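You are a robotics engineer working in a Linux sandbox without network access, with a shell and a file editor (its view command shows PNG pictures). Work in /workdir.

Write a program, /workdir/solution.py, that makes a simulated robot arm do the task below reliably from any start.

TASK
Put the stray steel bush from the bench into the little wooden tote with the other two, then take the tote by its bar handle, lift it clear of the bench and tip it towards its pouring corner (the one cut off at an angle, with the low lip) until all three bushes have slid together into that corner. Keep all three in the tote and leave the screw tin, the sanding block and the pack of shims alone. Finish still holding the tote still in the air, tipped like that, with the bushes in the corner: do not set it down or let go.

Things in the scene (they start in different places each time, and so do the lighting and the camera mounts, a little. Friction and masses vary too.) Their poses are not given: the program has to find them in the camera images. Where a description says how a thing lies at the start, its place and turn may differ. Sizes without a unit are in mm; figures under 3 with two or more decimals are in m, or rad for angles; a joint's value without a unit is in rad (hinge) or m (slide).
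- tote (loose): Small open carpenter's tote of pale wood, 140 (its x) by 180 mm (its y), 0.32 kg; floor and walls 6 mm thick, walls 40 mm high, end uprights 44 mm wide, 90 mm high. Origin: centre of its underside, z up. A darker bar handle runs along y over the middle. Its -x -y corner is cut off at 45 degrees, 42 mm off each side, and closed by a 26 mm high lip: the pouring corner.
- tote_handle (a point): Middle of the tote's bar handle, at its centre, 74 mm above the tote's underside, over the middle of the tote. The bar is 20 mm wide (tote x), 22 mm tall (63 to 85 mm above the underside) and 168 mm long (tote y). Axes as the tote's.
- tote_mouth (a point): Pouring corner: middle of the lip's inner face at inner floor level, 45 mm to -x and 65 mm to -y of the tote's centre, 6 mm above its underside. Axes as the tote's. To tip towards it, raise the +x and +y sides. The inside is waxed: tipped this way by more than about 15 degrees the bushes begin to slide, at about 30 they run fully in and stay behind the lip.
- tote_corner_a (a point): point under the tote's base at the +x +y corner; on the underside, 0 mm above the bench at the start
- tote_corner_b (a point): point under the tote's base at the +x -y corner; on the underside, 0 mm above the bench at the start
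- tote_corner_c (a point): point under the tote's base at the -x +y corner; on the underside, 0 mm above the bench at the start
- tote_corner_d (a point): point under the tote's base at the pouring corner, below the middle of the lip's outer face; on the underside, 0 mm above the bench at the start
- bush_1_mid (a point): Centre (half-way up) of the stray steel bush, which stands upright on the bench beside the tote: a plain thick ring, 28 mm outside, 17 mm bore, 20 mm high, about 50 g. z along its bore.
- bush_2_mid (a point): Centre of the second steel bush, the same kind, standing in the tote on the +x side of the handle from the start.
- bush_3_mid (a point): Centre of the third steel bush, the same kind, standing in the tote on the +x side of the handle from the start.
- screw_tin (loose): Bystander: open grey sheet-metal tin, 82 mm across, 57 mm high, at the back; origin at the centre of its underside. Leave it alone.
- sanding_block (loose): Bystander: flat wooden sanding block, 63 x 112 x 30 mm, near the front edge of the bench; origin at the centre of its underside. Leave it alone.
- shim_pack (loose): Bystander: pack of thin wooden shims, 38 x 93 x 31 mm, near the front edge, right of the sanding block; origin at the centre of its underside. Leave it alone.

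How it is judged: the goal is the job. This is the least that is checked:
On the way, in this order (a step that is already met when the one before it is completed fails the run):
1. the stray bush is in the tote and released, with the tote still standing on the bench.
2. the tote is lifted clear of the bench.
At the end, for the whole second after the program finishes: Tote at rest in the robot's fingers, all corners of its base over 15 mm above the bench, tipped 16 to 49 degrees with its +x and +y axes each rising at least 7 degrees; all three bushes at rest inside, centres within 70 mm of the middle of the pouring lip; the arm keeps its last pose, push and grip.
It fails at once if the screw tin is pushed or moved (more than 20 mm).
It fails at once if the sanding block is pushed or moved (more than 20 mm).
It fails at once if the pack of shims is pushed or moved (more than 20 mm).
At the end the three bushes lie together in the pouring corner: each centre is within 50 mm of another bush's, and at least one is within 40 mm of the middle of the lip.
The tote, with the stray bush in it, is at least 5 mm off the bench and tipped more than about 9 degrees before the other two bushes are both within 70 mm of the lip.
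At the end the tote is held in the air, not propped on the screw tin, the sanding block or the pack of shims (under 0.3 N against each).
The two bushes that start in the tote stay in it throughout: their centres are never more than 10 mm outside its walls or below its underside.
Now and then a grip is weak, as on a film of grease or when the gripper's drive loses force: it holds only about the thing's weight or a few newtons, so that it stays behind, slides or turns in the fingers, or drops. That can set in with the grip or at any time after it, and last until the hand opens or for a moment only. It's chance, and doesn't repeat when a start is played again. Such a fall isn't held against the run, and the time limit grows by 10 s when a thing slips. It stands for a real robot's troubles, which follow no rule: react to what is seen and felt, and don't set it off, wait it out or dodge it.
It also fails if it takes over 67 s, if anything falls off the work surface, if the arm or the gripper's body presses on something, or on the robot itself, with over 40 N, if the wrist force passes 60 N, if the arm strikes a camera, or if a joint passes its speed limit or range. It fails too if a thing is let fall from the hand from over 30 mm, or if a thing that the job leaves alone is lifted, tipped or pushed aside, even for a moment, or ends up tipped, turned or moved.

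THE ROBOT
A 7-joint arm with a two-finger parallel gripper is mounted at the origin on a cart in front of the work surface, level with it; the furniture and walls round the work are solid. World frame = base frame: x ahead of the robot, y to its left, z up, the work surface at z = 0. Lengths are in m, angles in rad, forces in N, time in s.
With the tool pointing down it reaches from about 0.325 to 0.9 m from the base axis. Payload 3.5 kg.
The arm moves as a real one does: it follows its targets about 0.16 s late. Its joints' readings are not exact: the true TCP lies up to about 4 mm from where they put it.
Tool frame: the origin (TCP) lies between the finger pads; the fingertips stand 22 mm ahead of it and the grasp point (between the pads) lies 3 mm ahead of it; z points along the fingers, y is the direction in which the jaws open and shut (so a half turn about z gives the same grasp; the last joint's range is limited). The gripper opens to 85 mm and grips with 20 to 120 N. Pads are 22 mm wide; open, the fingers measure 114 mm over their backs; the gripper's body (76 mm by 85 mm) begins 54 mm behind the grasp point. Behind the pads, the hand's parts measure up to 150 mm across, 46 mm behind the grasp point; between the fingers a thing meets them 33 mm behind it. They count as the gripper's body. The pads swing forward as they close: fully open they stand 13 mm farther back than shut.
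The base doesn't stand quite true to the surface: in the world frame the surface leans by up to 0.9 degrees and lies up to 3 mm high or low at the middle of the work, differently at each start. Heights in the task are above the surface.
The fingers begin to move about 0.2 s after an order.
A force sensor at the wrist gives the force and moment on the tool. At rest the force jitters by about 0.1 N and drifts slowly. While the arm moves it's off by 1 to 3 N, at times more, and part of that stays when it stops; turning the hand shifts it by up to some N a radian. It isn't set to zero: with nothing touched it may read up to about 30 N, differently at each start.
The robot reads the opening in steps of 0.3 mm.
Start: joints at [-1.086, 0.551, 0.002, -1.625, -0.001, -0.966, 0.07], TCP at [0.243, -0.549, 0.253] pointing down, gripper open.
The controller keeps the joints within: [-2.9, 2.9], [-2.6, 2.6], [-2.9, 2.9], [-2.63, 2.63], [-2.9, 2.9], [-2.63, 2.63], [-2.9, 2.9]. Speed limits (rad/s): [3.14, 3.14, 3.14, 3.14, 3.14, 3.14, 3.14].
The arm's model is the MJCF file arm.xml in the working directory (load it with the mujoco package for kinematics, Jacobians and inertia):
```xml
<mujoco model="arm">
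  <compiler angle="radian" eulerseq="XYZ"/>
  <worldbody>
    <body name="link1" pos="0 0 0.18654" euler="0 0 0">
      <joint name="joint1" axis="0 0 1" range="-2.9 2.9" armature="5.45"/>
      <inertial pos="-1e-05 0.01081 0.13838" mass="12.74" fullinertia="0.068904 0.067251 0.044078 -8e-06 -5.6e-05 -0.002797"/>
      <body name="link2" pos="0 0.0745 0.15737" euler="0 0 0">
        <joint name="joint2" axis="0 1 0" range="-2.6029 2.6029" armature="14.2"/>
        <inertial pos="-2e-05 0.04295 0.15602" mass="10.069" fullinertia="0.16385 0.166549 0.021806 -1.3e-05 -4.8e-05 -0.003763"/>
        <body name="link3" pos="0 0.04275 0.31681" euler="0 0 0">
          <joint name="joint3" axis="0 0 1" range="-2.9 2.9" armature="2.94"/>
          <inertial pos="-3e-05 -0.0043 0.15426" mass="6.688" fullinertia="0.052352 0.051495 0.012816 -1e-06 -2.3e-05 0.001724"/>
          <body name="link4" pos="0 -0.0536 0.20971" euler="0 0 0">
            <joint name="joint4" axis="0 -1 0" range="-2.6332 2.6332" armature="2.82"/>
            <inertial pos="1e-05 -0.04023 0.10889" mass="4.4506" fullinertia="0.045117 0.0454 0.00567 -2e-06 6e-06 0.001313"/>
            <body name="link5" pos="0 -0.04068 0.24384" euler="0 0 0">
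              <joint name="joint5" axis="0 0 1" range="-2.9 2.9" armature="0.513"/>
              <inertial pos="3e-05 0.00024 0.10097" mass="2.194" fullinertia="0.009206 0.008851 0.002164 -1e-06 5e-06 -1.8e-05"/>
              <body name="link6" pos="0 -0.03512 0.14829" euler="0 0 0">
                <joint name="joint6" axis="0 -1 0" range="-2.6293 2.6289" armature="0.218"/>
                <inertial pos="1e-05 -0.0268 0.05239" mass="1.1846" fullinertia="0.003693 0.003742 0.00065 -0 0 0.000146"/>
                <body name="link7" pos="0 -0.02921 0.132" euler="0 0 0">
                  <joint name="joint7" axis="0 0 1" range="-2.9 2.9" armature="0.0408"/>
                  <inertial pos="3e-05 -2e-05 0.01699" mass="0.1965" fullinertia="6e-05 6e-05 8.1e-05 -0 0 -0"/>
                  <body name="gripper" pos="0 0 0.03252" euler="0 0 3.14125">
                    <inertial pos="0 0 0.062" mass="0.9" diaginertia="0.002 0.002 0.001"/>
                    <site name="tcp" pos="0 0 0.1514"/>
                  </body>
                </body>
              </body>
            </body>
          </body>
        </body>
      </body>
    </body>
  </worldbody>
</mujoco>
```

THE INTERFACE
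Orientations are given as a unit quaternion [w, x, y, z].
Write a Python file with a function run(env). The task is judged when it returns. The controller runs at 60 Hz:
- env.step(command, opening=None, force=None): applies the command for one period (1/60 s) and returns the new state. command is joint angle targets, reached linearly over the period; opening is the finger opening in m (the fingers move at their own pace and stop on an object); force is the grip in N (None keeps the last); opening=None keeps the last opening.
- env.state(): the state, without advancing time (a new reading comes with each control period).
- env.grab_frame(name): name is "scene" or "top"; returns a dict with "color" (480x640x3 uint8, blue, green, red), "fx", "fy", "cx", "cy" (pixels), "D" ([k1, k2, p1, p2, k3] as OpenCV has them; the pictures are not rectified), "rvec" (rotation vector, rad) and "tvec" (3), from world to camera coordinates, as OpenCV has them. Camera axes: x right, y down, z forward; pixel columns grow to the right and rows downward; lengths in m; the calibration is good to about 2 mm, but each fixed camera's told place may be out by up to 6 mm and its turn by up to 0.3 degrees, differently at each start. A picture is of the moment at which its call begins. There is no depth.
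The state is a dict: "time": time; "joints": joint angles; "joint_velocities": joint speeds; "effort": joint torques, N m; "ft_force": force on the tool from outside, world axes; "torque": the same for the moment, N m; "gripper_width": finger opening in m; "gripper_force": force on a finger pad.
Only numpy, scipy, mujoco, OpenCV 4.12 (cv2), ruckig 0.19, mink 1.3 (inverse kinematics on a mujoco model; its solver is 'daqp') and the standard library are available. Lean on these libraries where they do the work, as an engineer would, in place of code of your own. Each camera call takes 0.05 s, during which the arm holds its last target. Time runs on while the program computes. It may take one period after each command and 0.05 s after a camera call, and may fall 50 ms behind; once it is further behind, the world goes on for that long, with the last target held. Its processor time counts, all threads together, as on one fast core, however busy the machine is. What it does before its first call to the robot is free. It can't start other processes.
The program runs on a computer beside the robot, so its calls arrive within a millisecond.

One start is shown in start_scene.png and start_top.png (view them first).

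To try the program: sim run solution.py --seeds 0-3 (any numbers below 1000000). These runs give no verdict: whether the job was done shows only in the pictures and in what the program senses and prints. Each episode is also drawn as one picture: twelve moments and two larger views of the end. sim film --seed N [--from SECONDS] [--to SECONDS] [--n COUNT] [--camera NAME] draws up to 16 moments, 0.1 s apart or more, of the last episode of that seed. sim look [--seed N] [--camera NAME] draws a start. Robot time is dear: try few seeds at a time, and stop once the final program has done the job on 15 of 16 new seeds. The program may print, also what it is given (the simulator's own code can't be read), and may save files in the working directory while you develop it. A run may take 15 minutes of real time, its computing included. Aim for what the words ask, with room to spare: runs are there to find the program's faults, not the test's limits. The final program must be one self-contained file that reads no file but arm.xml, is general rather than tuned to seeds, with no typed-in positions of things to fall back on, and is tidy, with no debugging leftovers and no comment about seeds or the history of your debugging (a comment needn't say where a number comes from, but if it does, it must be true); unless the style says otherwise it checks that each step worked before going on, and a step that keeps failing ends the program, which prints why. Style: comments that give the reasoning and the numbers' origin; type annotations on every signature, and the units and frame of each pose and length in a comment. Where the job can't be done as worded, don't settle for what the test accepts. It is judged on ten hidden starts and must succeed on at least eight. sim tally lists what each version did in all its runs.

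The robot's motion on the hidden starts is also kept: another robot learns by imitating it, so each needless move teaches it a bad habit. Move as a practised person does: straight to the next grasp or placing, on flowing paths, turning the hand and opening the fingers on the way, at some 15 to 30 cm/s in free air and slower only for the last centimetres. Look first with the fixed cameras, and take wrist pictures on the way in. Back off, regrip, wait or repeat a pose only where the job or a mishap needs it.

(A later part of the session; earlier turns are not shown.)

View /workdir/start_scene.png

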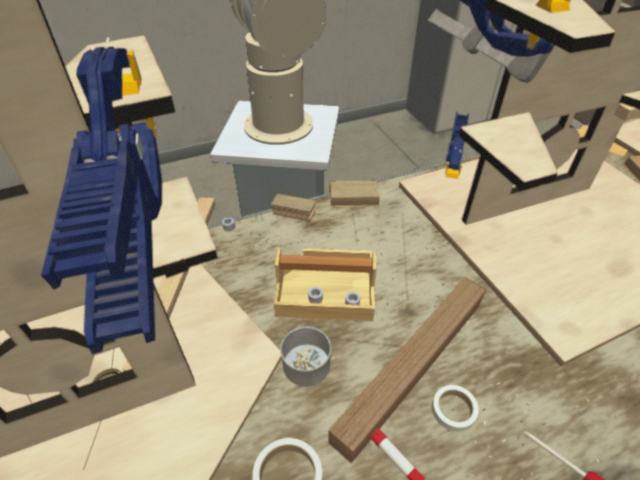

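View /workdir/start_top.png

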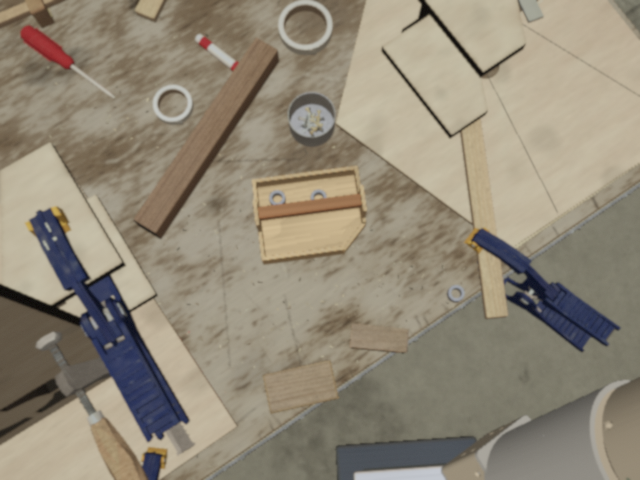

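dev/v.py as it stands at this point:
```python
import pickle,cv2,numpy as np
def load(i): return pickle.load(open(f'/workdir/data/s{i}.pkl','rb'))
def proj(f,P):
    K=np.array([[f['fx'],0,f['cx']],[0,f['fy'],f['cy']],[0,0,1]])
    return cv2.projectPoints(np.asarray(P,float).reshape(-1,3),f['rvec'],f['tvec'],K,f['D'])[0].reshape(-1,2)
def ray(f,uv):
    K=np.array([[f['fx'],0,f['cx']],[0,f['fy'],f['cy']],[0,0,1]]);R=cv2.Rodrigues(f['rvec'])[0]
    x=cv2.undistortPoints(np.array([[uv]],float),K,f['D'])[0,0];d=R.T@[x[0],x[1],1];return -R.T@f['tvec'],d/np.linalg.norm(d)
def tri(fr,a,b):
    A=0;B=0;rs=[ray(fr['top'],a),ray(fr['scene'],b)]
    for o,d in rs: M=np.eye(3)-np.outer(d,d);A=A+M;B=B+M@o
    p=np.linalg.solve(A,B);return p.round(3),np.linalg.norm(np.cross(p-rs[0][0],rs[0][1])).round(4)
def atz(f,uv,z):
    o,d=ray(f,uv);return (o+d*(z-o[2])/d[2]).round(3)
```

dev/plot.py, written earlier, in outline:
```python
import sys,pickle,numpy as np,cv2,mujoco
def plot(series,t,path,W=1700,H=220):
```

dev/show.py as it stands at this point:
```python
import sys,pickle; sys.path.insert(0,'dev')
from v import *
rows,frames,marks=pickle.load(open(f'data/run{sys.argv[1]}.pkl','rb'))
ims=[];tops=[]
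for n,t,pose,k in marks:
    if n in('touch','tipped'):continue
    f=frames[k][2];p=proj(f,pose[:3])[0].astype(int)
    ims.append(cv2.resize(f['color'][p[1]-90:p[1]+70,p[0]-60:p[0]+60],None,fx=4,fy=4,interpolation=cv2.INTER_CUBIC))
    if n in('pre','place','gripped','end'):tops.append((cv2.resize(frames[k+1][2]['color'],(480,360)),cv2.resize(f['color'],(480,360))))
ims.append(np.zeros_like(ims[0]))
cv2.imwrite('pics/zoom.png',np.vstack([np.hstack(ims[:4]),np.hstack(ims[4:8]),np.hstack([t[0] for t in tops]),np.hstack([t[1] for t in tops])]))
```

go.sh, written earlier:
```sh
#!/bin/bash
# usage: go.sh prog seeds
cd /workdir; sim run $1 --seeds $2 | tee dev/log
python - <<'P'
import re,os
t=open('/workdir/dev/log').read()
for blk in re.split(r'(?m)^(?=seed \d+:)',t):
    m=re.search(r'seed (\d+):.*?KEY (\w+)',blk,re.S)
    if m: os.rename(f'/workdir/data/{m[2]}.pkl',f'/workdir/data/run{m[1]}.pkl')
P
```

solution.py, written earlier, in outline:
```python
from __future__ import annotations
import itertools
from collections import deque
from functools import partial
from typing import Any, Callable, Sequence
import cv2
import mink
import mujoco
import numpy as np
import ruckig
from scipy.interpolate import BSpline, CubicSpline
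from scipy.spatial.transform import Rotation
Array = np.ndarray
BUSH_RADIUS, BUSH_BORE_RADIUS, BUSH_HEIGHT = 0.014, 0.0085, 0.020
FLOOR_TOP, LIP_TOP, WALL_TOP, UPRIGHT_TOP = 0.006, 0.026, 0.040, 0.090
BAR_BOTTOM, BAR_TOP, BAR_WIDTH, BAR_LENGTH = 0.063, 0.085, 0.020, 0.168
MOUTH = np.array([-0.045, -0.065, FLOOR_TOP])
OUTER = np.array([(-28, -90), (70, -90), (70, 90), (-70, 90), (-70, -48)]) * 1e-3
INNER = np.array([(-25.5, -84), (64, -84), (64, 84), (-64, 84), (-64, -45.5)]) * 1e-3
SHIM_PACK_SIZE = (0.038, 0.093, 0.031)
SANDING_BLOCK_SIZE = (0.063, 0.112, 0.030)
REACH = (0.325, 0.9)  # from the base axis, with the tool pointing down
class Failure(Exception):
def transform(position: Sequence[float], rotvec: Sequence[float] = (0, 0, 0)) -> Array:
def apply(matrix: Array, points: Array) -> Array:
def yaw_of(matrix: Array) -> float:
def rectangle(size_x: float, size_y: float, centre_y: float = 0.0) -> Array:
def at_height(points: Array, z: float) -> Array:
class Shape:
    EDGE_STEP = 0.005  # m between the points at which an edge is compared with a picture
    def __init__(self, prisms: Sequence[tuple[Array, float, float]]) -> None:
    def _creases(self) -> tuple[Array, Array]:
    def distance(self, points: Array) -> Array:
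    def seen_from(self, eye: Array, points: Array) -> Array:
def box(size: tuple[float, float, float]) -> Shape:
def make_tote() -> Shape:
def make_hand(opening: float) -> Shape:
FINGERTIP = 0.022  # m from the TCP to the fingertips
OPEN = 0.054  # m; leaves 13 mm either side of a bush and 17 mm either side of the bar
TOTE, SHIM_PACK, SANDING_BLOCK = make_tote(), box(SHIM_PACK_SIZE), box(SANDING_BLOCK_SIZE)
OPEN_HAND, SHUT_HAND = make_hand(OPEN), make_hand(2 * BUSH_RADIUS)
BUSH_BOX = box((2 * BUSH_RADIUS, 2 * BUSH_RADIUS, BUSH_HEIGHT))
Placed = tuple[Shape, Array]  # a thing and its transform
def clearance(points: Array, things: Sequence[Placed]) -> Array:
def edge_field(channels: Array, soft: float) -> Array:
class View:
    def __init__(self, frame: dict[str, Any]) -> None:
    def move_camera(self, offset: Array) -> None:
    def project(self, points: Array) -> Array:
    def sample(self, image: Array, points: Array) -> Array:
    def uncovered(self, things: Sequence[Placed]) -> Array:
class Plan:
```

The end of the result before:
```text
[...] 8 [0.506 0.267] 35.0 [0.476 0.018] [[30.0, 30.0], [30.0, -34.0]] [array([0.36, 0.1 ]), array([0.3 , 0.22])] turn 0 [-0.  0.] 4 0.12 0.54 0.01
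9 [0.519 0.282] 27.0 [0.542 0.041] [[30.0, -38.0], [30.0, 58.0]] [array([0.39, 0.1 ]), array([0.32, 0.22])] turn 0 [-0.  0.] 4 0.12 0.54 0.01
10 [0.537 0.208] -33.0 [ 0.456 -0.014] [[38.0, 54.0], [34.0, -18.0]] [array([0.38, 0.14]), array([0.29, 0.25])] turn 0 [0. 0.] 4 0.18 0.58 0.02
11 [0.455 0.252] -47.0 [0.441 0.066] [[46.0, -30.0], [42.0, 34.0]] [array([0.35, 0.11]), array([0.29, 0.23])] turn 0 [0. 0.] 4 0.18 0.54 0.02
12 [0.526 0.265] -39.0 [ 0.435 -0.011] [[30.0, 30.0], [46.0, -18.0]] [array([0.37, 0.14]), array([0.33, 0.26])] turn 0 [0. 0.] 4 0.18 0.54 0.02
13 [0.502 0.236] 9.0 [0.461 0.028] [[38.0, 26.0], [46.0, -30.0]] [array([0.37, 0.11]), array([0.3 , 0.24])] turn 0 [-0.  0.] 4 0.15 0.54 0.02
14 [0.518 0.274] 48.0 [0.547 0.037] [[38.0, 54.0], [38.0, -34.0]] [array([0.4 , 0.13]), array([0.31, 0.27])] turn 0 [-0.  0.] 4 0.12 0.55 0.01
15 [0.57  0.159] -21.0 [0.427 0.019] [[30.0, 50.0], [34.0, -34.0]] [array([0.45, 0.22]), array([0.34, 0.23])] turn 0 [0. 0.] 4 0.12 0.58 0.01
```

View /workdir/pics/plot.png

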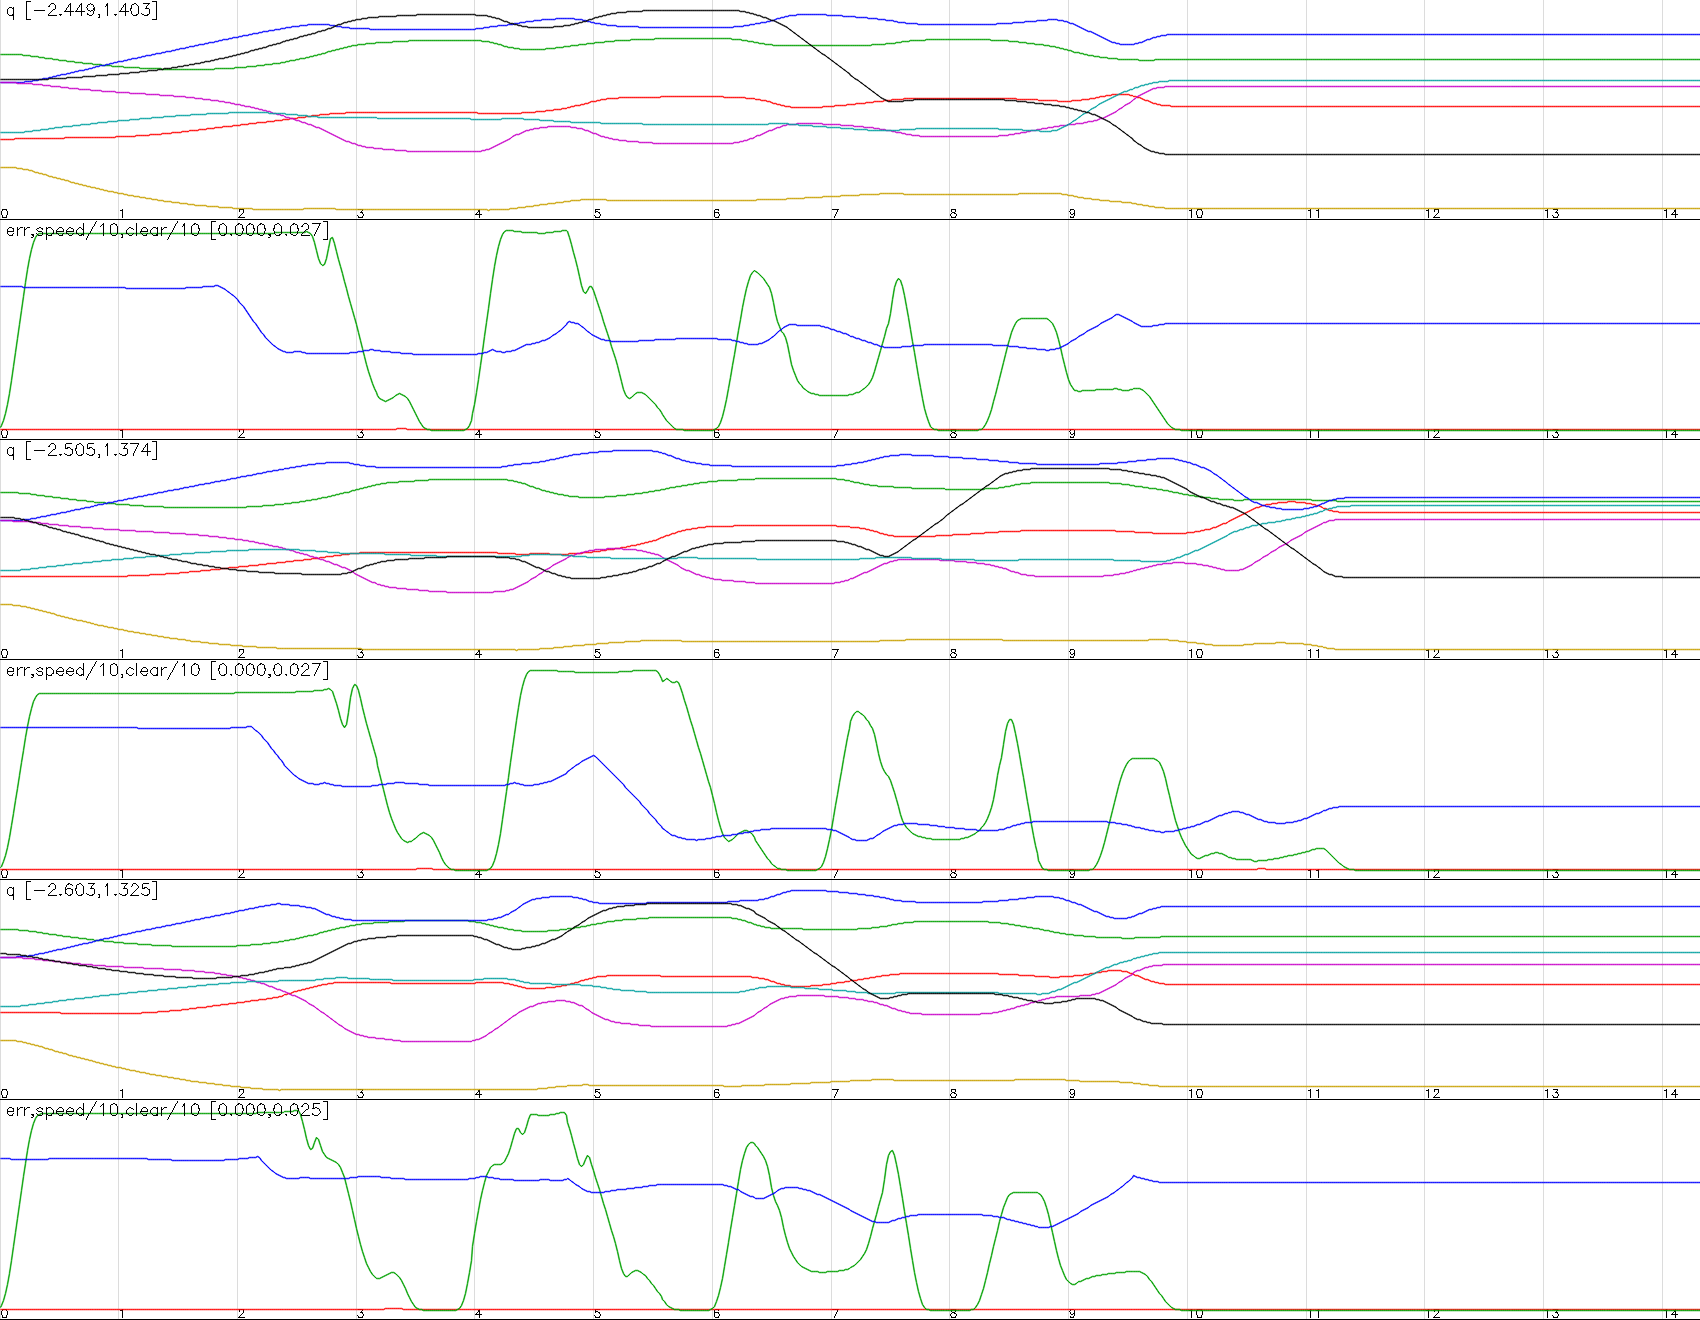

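```bash
cd /workdir; cat solution.py dev/wrap.txt > dev/logged.py; for s in 0 5 11 14; do dev/go.sh dev/logged.py $s; done
```

```text
seed 0: ran (14.17 s, 0.5 s of it while the program computed)
  peaks (forces smoothed over 0.04 s; joint_speed as a share of its limit): {'wrist_N': 8.41, 'joint_speed': 0.55}
  printed:
    tote [0.529 0.272] -52.0 bush [0.466 0.102] in [[0.038, -0.018], [0.042, 0.022]] off {'top': array([-5.6,  0.8]), 'scene': array([10.4, -0.7])}
      4.8 s  holding the bush (26 mm)
      7.6 s  the bush stands in the tote
     10.0 s  holding the bar (19 mm)
     12.7 s  fit 0.42 slide [ 0.    -0.003  0.001] swing 0.0 squeeze 81
     12.7 s  tipped 34 degrees; bushes seen at [24, 24, 27, 44, 52] mm from the lip
    KEY r2078599
seed 0 drawn, picture: /workdir/pics/film_18_0.png
1 run
seed 5: ran (13.75 s, 0.52 s of it while the program computed)
  peaks (forces smoothed over 0.04 s; joint_speed as a share of its limit): {'wrist_N': 25.45, 'joint_speed': 0.56}
  printed:
    tote [0.533 0.296] -22.0 bush [0.443 0.032] in [[0.038, 0.066], [0.03, -0.014]] off {'top': array([-0.8, -1.5]), 'scene': array([1.5, 1.2])}
      4.5 s  holding the bush (26 mm)
      7.3 s  the bush stands in the tote
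      9.8 s  holding the bar (19 mm)
     12.3 s  fit 0.56 slide [ 0.    -0.001  0.   ] swing 0.0 squeeze 83
     12.3 s  tipped 34 degrees; bushes seen at [15, 24, 33, 47, 53, 58] mm from the lip
    KEY r2096146
seed 5 drawn, picture: /workdir/pics/film_19_5.png
1 run
seed 11: ran (14.03 s, 0.5 s of it while the program computed)
  peaks (forces smoothed over 0.04 s; joint_speed as a share of its limit): {'wrist_N': 11.33, 'joint_speed': 0.57}
  printed:
    tote [0.455 0.252] -47.0 bush [0.441 0.066] in [[0.046, -0.03], [0.042, 0.034]] off {'top': array([ 2.4, -0.9]), 'scene': array([-4.4,  0.6])}
      4.6 s  holding the bush (26 mm)
      7.4 s  the bush stands in the tote
      9.8 s  holding the bar (19 mm)
     12.6 s  fit 0.56 slide [0.    0.004 0.001] swing 0.5 squeeze 85
     12.6 s  tipped 34 degrees; bushes seen at [3, 24, 27, 39] mm from the lip
    KEY r1869383
seed 11 drawn, picture: /workdir/pics/film_20_11.png
1 run
seed 14: ran (13.32 s, 0.46 s of it while the program computed)
  peaks (forces smoothed over 0.04 s; joint_speed as a share of its limit): {'wrist_N': 8.83, 'joint_speed': 0.54}
  printed:
    tote [0.518 0.274] 48.0 bush [0.547 0.037] in [[0.038, 0.054], [0.038, -0.034]] off {'top': array([ 1.2, -2.7]), 'scene': array([-2.2,  2.2])}
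      4.7 s  holding the bush (26 mm)
      7.2 s  the bush stands in the tote
      9.5 s  holding the bar (19 mm)
     11.9 s  fit 0.47 slide [-0.      0.0016 -0.004 ] swing 1.1 squeeze 85
     11.9 s  tipped 33 degrees; bushes seen at [9, 23, 27, 47, 52] mm from the lip
    KEY r1976377
seed 14 drawn, picture: /workdir/pics/film_21_14.png
1 run
```

```bash
cd /workdir; cat > dev/show.py <<'E'
import sys,pickle; sys.path.insert(0,'dev');sys.path.insert(0,'.')
from v import *
import solution as S
from plot import m,d,mujoco
def hand(q):
    d.qpos=q;mujoco.mj_kinematics(m,d);T=np.eye(4);T[:3,:3]=d.site_xmat[0].reshape(3,3);T[:3,3]=d.site_xpos[0];return T@S.TOOL_DOWN
if __name__=='__main__':
  R=[]
  for s in sys.argv[1:]:
    rows,frames,marks=pickle.load(open(f'data/run{s}.pkl','rb'));r=[]
    for k in (2,4,5,-2,-1):
        n,st,f=frames[k];p=proj(f,hand(st['joints'])[:3,3]-(0,0,.02))[0].astype(int);h=64 if n=='scene' else 96
        r.append(cv2.resize(f['color'][p[1]-h:p[1]+h,p[0]-h:p[0]+h],(384,384),interpolation=cv2.INTER_CUBIC))
    R.append(np.hstack(r))
  cv2.imwrite('pics/zoom.png',np.vstack(R))
E
python dev/show.py 0 5 11 14; python dev/plot.py 5
```

View /workdir/pics/zoom.png

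View /workdir/pics/plot.png

View /workdir/pics/film_18_0.png

```text
0.12 [0.0035 0.0108 0.0086]
0.14 [0.0034 0.0055 0.0042]
0.16 [0.0037 0.0051 0.0044]
0.18 [0.0041 0.0097 0.0077]
```

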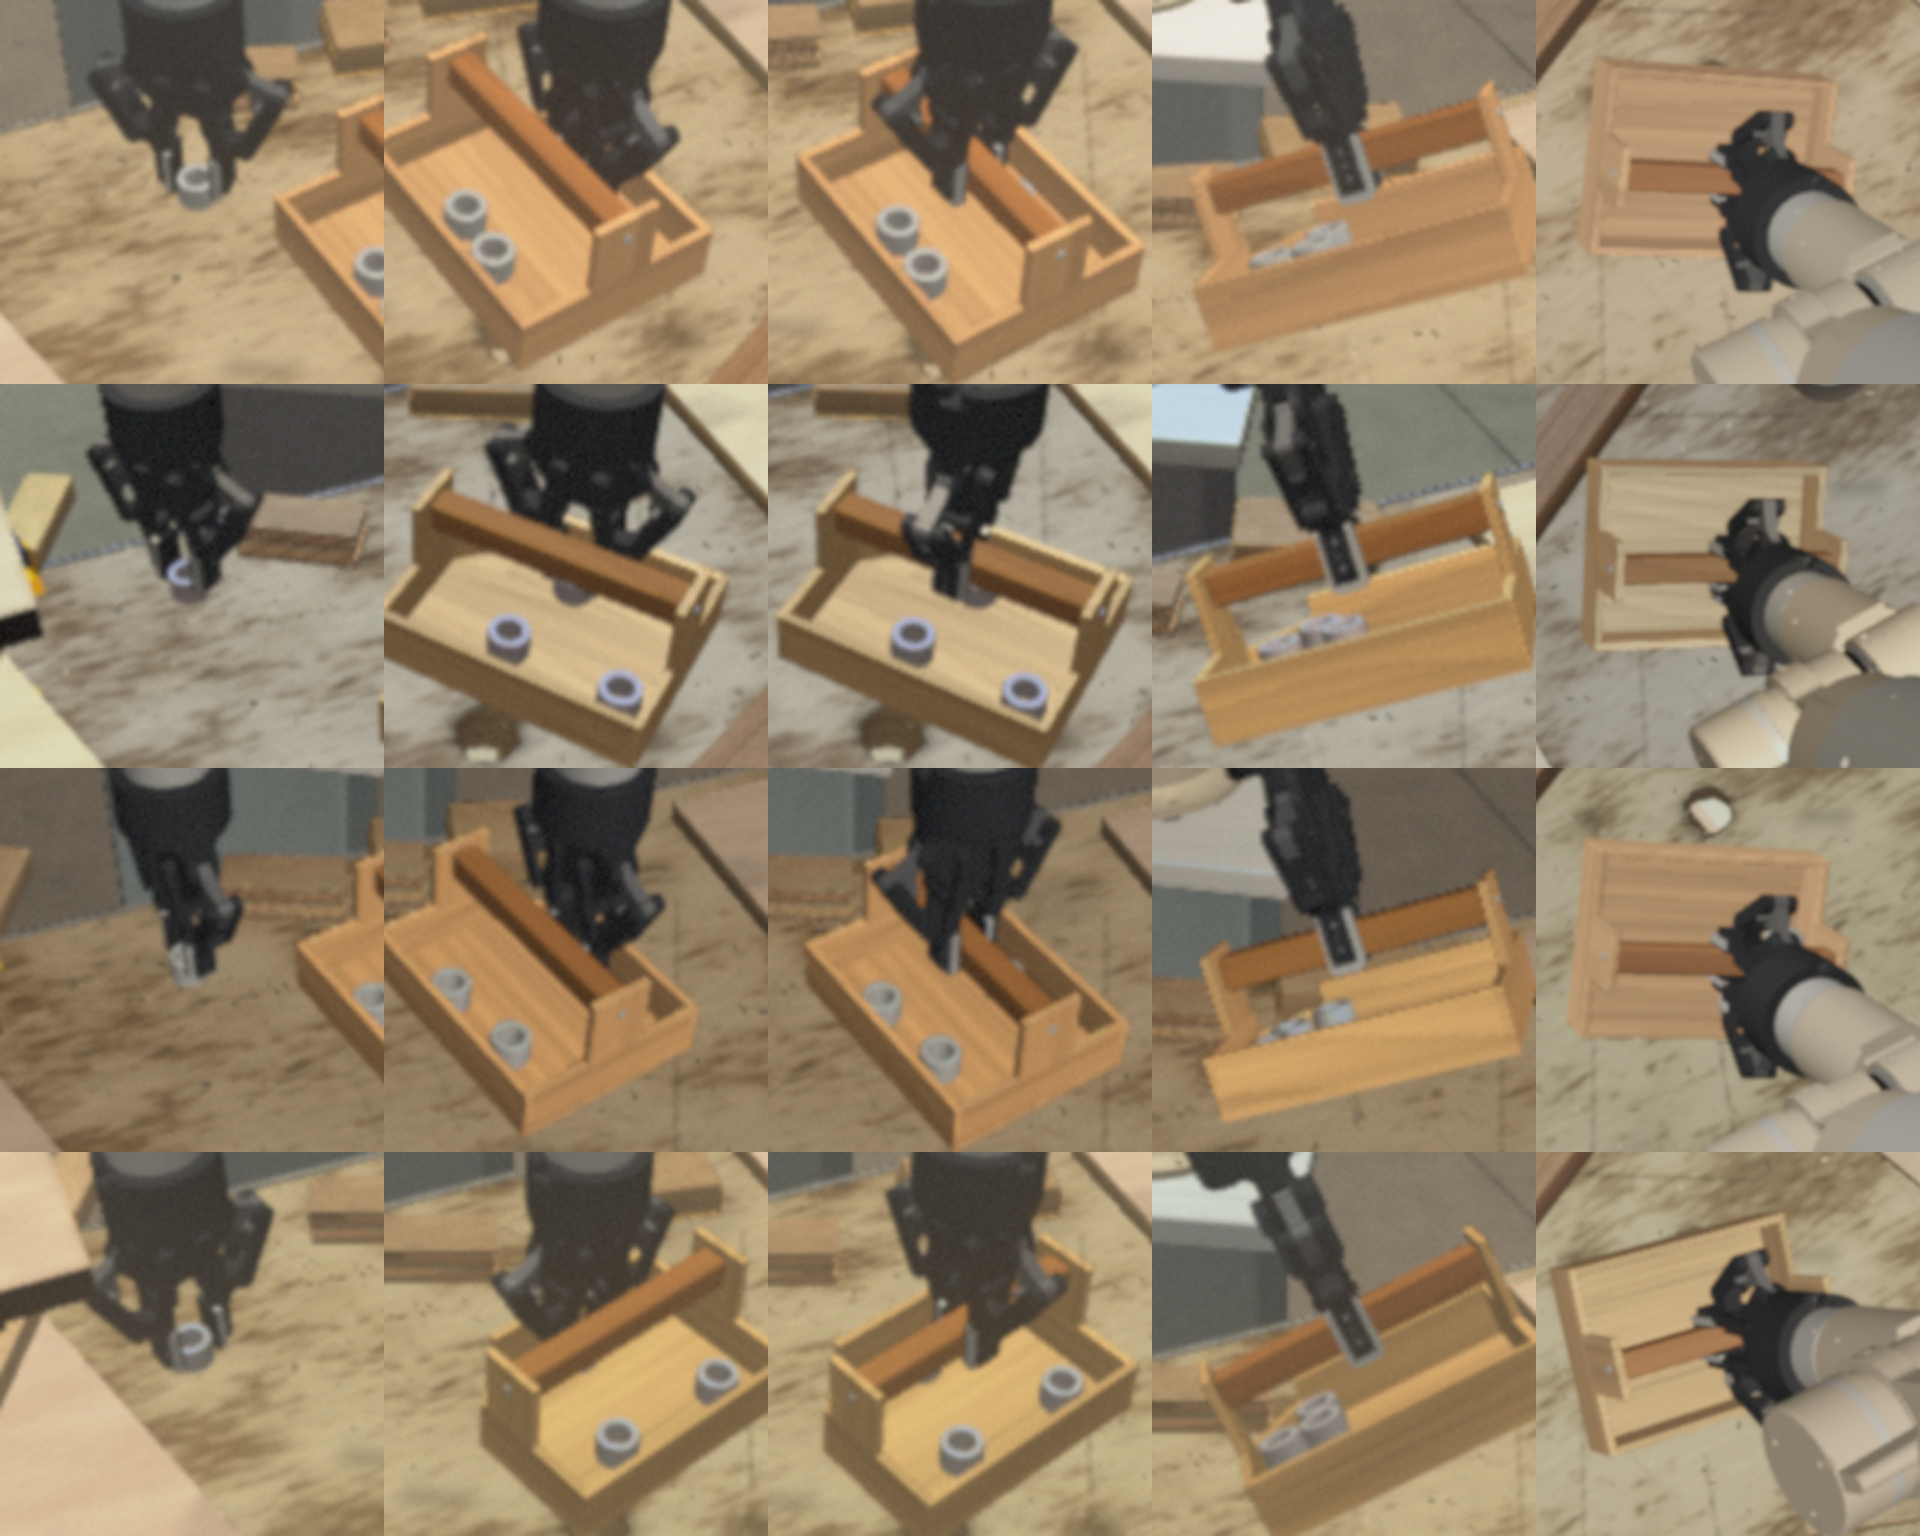

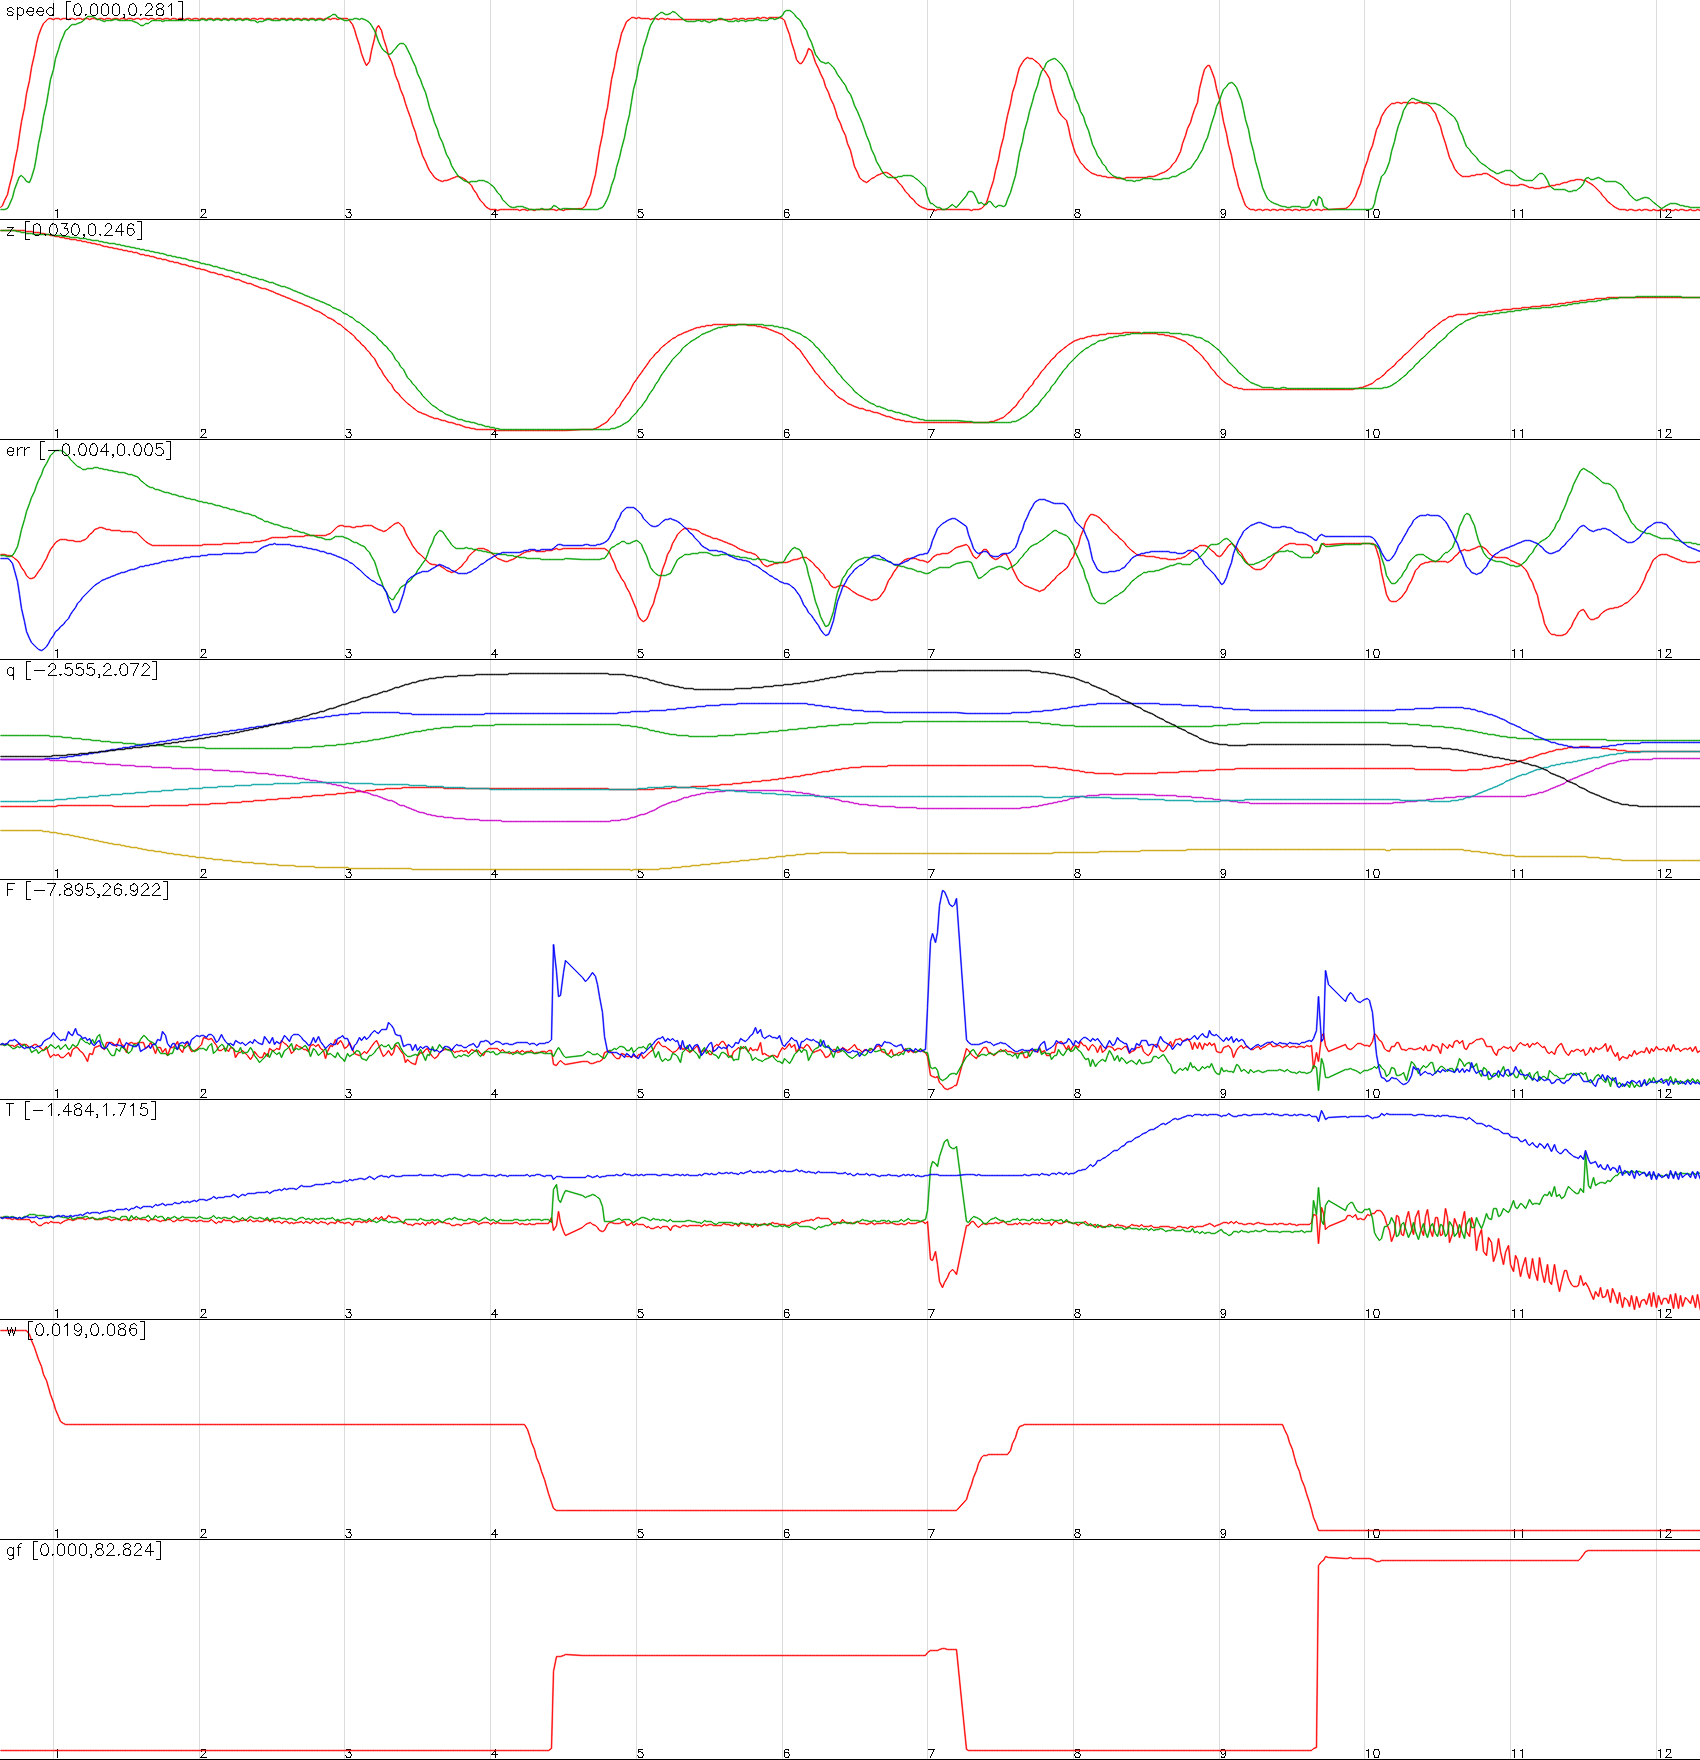

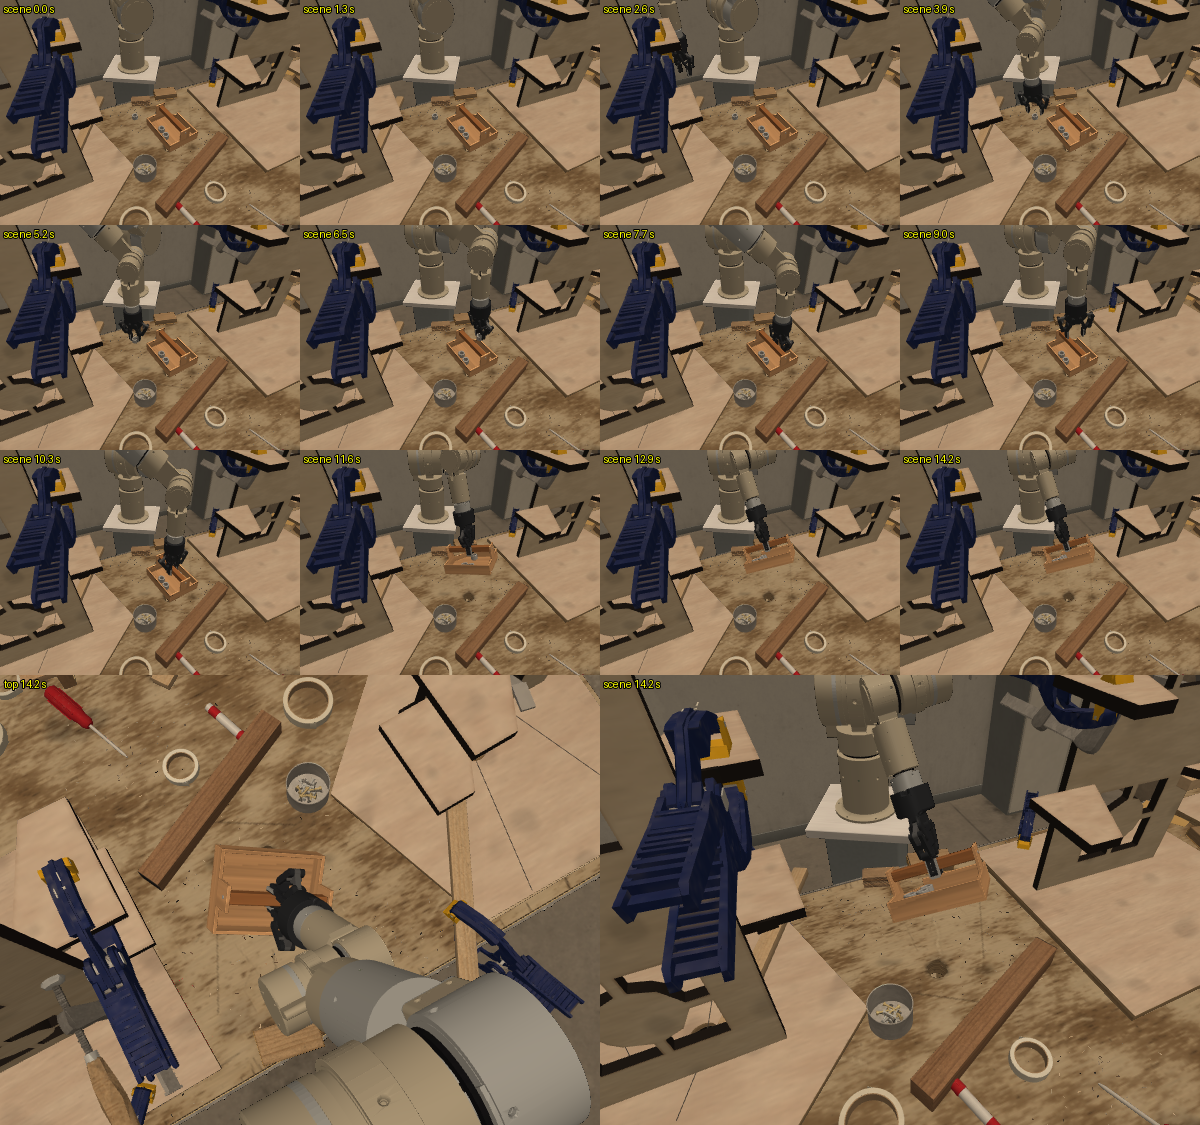

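```bash
cd /workdir; cat > dev/stats.py <<'E'
import sys,pickle;sys.path.insert(0,'dev');sys.path.insert(0,'.')
from show import *
from solution import *
for s in sys.argv[1:]:
    rows,frames,marks=pickle.load(open(f'data/run{s}.pkl','rb'))
    g=lambda k:np.array([r[1][k] for r in rows]);t=g('time');Tq=g('torque')
    mk=[m for m in marks if m[0].startswith('holding the bar')][0]
    v=View(frames[mk[3]][2]);v.move_camera(mk[5]['scene']);T=mk[4]
    P,f=fit_tote(v,T,STANDING_SEARCH);D=np.linalg.inv(T)@P
    v0=View(frames[1][2]);v0.move_camera(mk[5]['scene'])
    far=(OPEN_HAND,transform((0,-.6,.3)))
    hp=Tq[1:-1]-(Tq[2:]+Tq[:-2])/2;tt=t[1:-1]
    print(s,'shift at grip',(D[:2,3]*1e3).round(1),'%.1f deg fit %.2f'%(np.degrees(yaw_of(D)),f),'tote x axis',T[:2,0].round(2),'gap',((mk[5]['top']-mk[5]['scene'])[:2]*1e3).round(1),'scene-only count',len(find_bushes_in_tote([v0],T,far)),len(find_bushes_in_tote([v],P,(SHUT_HAND,hand(frames[mk[3]][1]['joints'])))),
      'ripple',[np.linalg.norm(hp[(tt>a)&(tt<a+.3)].std(0)).round(3).item() for a in np.arange(mk[1]+.4,t[-1]-.25,.3)])
E
python dev/stats.py 0 5 11 14
```

```text
0 shift at grip [0.4 0.6] -0.0 deg fit 0.45 tote x axis [ 0.63 -0.78] gap [-16.    1.5] scene-only count 2 2 ripple [0.824, 0.041, 0.022, 0.024, 0.086, 0.115, 0.051]
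5 shift at grip [2.  0.6] 0.3 deg fit 0.55 tote x axis [ 0.93 -0.37] gap [-2.3 -2.7] scene-only count 3 2 ripple [0.164, 0.204, 0.183, 0.207, 0.201, 0.179, 0.194]
11 shift at grip [-0.6  0.4] 0.0 deg fit 0.49 tote x axis [ 0.68 -0.74] gap [ 6.7 -1.5] scene-only count 2 2 ripple [0.016, 0.043, 0.017, 0.017, 0.049, 0.067, 0.024, 0.024]
14 shift at grip [ 4.6 -0. ] -0.2 deg fit 0.48 tote x axis [0.68 0.74] gap [ 3.4 -4.9] scene-only count 2 2 ripple [0.022, 0.031, 0.016, 0.021, 0.128, 0.034]
```

```bash
cd /workdir; cat > dev/rip.py <<'E'
import sys,pickle,numpy as np;sys.path.insert(0,'dev')
from plot import plot
ser=[]
for s in sys.argv[1:]:
    rows=pickle.load(open(f'data/run{s}.pkl','rb'))[0][-170:]
    g=lambda k:np.array([r[1][k] for r in rows]);hp=lambda A:A[1:-1]-(A[2:]+A[:-2])/2
    print(s,'qd ripple',hp(g('joint_velocities'))[-20:].std(0).round(4),'q',hp(g('joints'))[-20:].std(0).round(5),'eff',hp(g('effort'))[-20:].std(0).round(2),'F',hp(g('ft_force'))[-20:].std(0).round(2),'T',hp(g('torque'))[-20:].std(0).round(2),g('joints')[-1].round(2))
    ser+=[(s+' T',g('torque')-g('torque')[0]),('qd',g('joint_velocities'))]
plot(ser,np.arange(170)/60,'pics/plot.png')
E
python dev/rip.py 5 0 3
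```

View /workdir/pics/plot.png

```text
5 qd ripple [0.0012 0.0009 0.0046 0.0024 0.0134 0.0122 0.0136] q [2.e-05 1.e-05 2.e-05 0.e+00 2.e-05 3.e-05 4.e-05] eff [0.03 0.11 0.02 0.03 0.01 0.01 0.01] F [0.65 0.69 0.55] T [0.18 0.02 0.09] [ 0.18  0.44  0.39 -2.34  0.02  0.19 -1.09]
0 qd ripple [0.0007 0.0006 0.0013 0.0006 0.0033 0.0024 0.0021] q [2.e-05 1.e-05 2.e-05 0.e+00 2.e-05 3.e-05 3.e-05] eff [0.02 0.1  0.02 0.03 0.01 0.01 0.01] F [0.18 0.22 0.18] T [0.04 0.01 0.02] [ 0.13  0.43  0.4  -2.38  0.02  0.21 -1.09]
3 qd ripple [0.0006 0.0007 0.0007 0.0009 0.0057 0.0044 0.4007] q [0.0e+00 0.0e+00 0.0e+00 0.0e+00 1.0e-05 0.0e+00 2.2e-04] eff [0.01 0.02 0.02 0.01 0.01 0.01 0.01] F [0.19 0.11 0.14] T [0.01 0.01 0.01] [ 0.1   0.56 -0.   -2.05  1.31 -0.49 -2.88]
```

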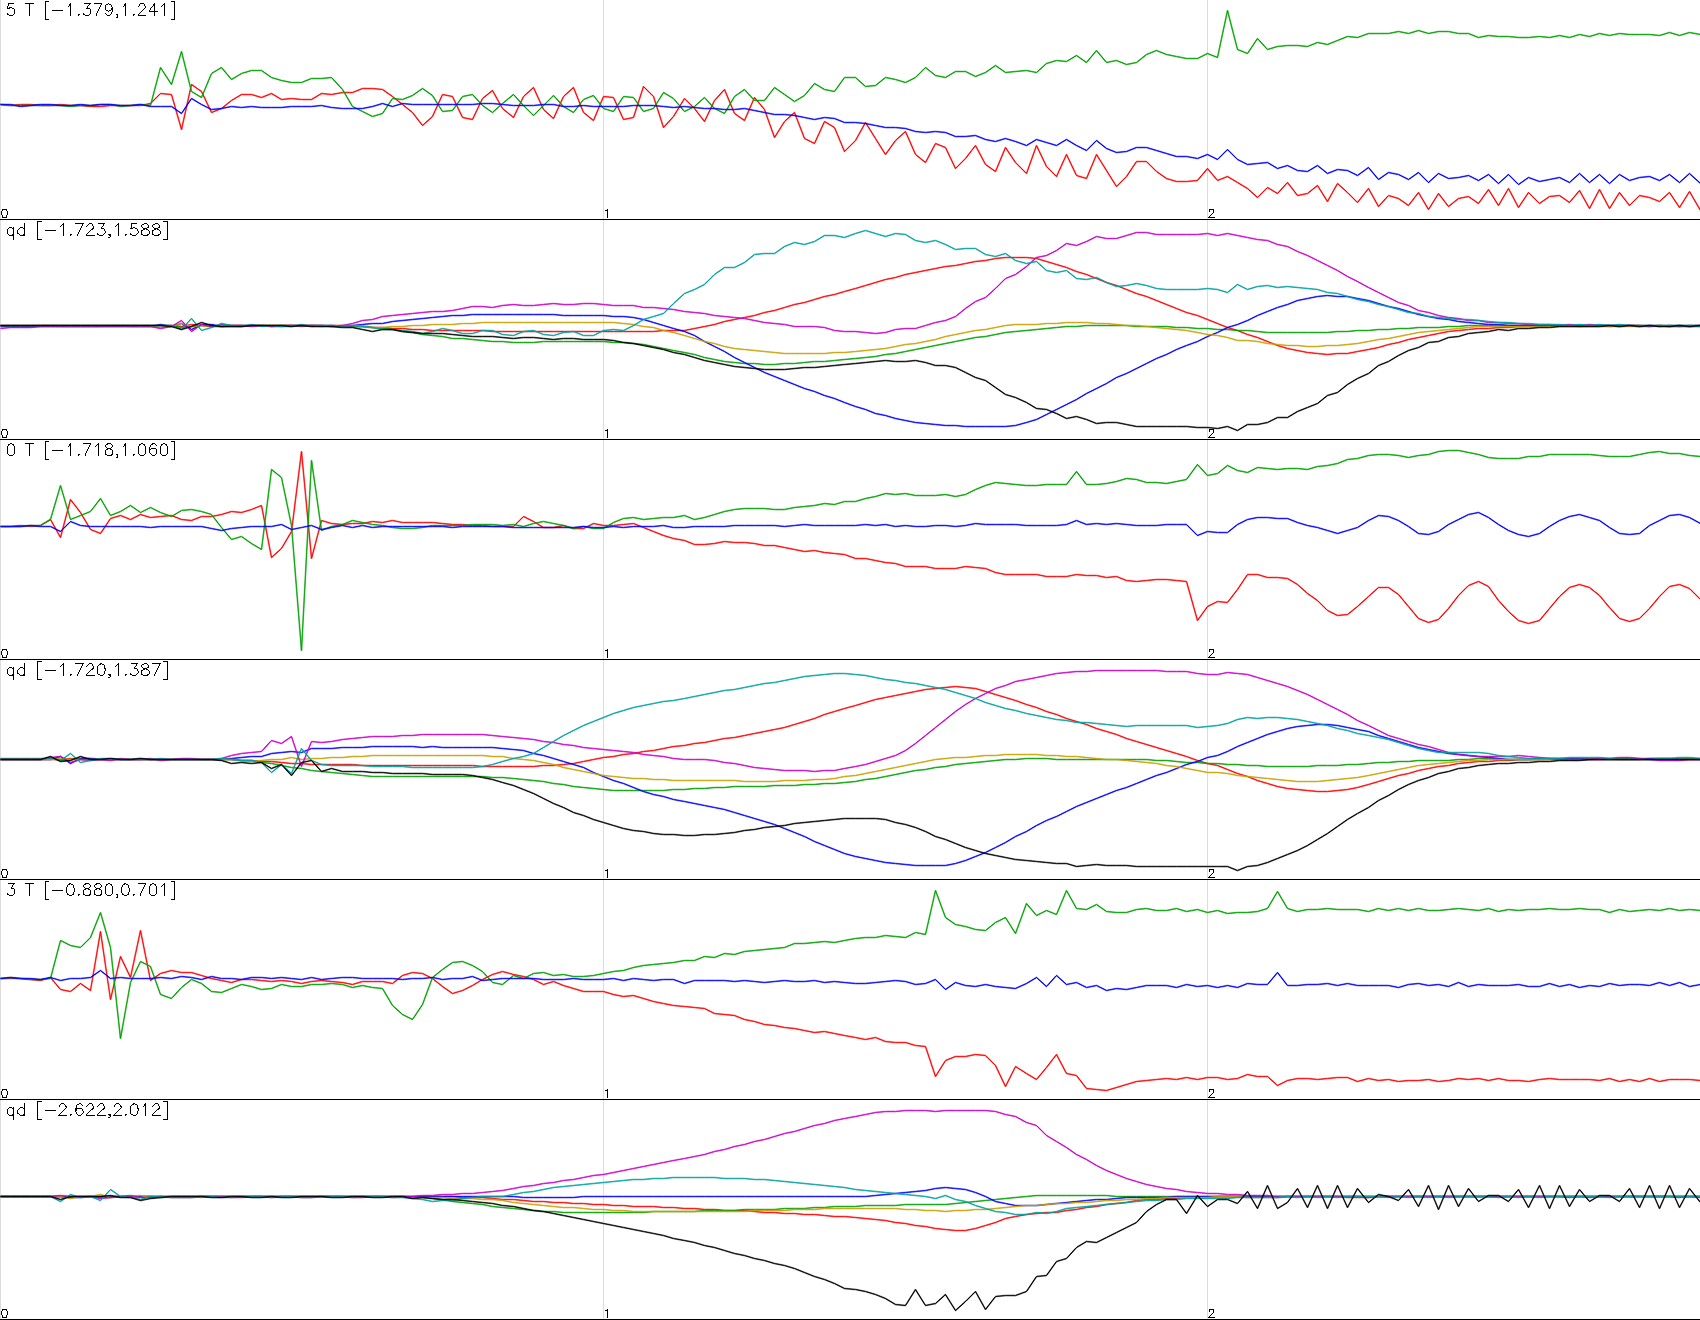

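```bash
cd /workdir; cat solution.py dev/wrap.txt > dev/x2.py; cat >> dev/x2.py <<'E'
_jr=Job.run
def jr(self):
    _jr(self);r=self.robot
    for f in (80,120,100,60,45,30,80):
        T=[]
        for i in range(42):
            r.step(force=f);T.append(r.state['torque'])
        print(f,np.std(T[22:],0).round(3),round(r.state['gripper_force']),r.width)
Job.run=jr
E
dev/go.sh dev/x2.py 0;dev/go.sh dev/x2.py 5
```

```text
seed 0: ran (19.07 s, 0.51 s of it while the program computed)
  peaks (forces smoothed over 0.04 s; joint_speed as a share of its limit): {'wrist_N': 17.07, 'joint_speed': 0.54}
  printed:
    tote [0.529 0.272] -52.0 bush [0.466 0.102] in [[0.038, -0.018], [0.042, 0.022]] off {'top': array([-5.6,  0.8]), 'scene': array([10.4, -0.7])}
      4.8 s  holding the bush (26 mm)
      7.6 s  the bush stands in the tote
     10.0 s  holding the bar (19 mm)
     12.7 s  fit 0.42 slide [-0.     -0.0034  0.001 ] swing 0.5 squeeze 81
     12.7 s  tipped 34 degrees; bushes seen at [1, 24, 24, 27, 44, 52] mm from the lip
    80 [0.186 0.022 0.103] 81 0.018899999999999997
    120 [2.464 0.474 1.336] 140 0.0186
    100 [2.425 0.466 1.316] 140 0.0186
    60 [2.446 0.48  1.326] 141 0.0186
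    45 [2.499 0.455 1.348] 141 0.0186
    30 [2.419 0.479 1.319] 140 0.0186
    80 [2.489 0.463 1.349] 141 0.0186
    KEY r2078599
seed 0 drawn, picture: /workdir/pics/film_22_0.png
1 run
seed 5: ran (18.63 s, 0.5 s of it while the program computed)
  peaks (forces smoothed over 0.04 s; joint_speed as a share of its limit): {'wrist_N': 25.44, 'joint_speed': 0.55}
  printed:
    tote [0.533 0.296] -22.0 bush [0.443 0.032] in [[0.038, 0.066], [0.03, -0.014]] off {'top': array([-0.8, -1.5]), 'scene': array([1.5, 1.2])}
      4.5 s  holding the bush (26 mm)
      7.3 s  the bush stands in the tote
      9.7 s  holding the bar (19 mm)
     12.3 s  fit 0.56 slide [-0.     -0.0006  0.    ] swing 0.0 squeeze 83
     12.3 s  tipped 34 degrees; bushes seen at [6, 27, 27, 42, 51, 61] mm from the lip
    80 [0.077 0.012 0.042] 83 0.018899999999999997
    120 [0.576 0.094 0.313] 119 0.018299999999999997
    100 [0.552 0.099 0.305] 119 0.018299999999999997
    60 [0.586 0.096 0.322] 119 0.018299999999999997
    45 [0.603 0.103 0.331] 119 0.018299999999999997
    30 [0.579 0.1   0.317] 119 0.018299999999999997
    80 [0.557 0.097 0.307] 119 0.018299999999999997
    KEY r2096146
seed 5 drawn, picture: /workdir/pics/film_23_5.png
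1 run
```

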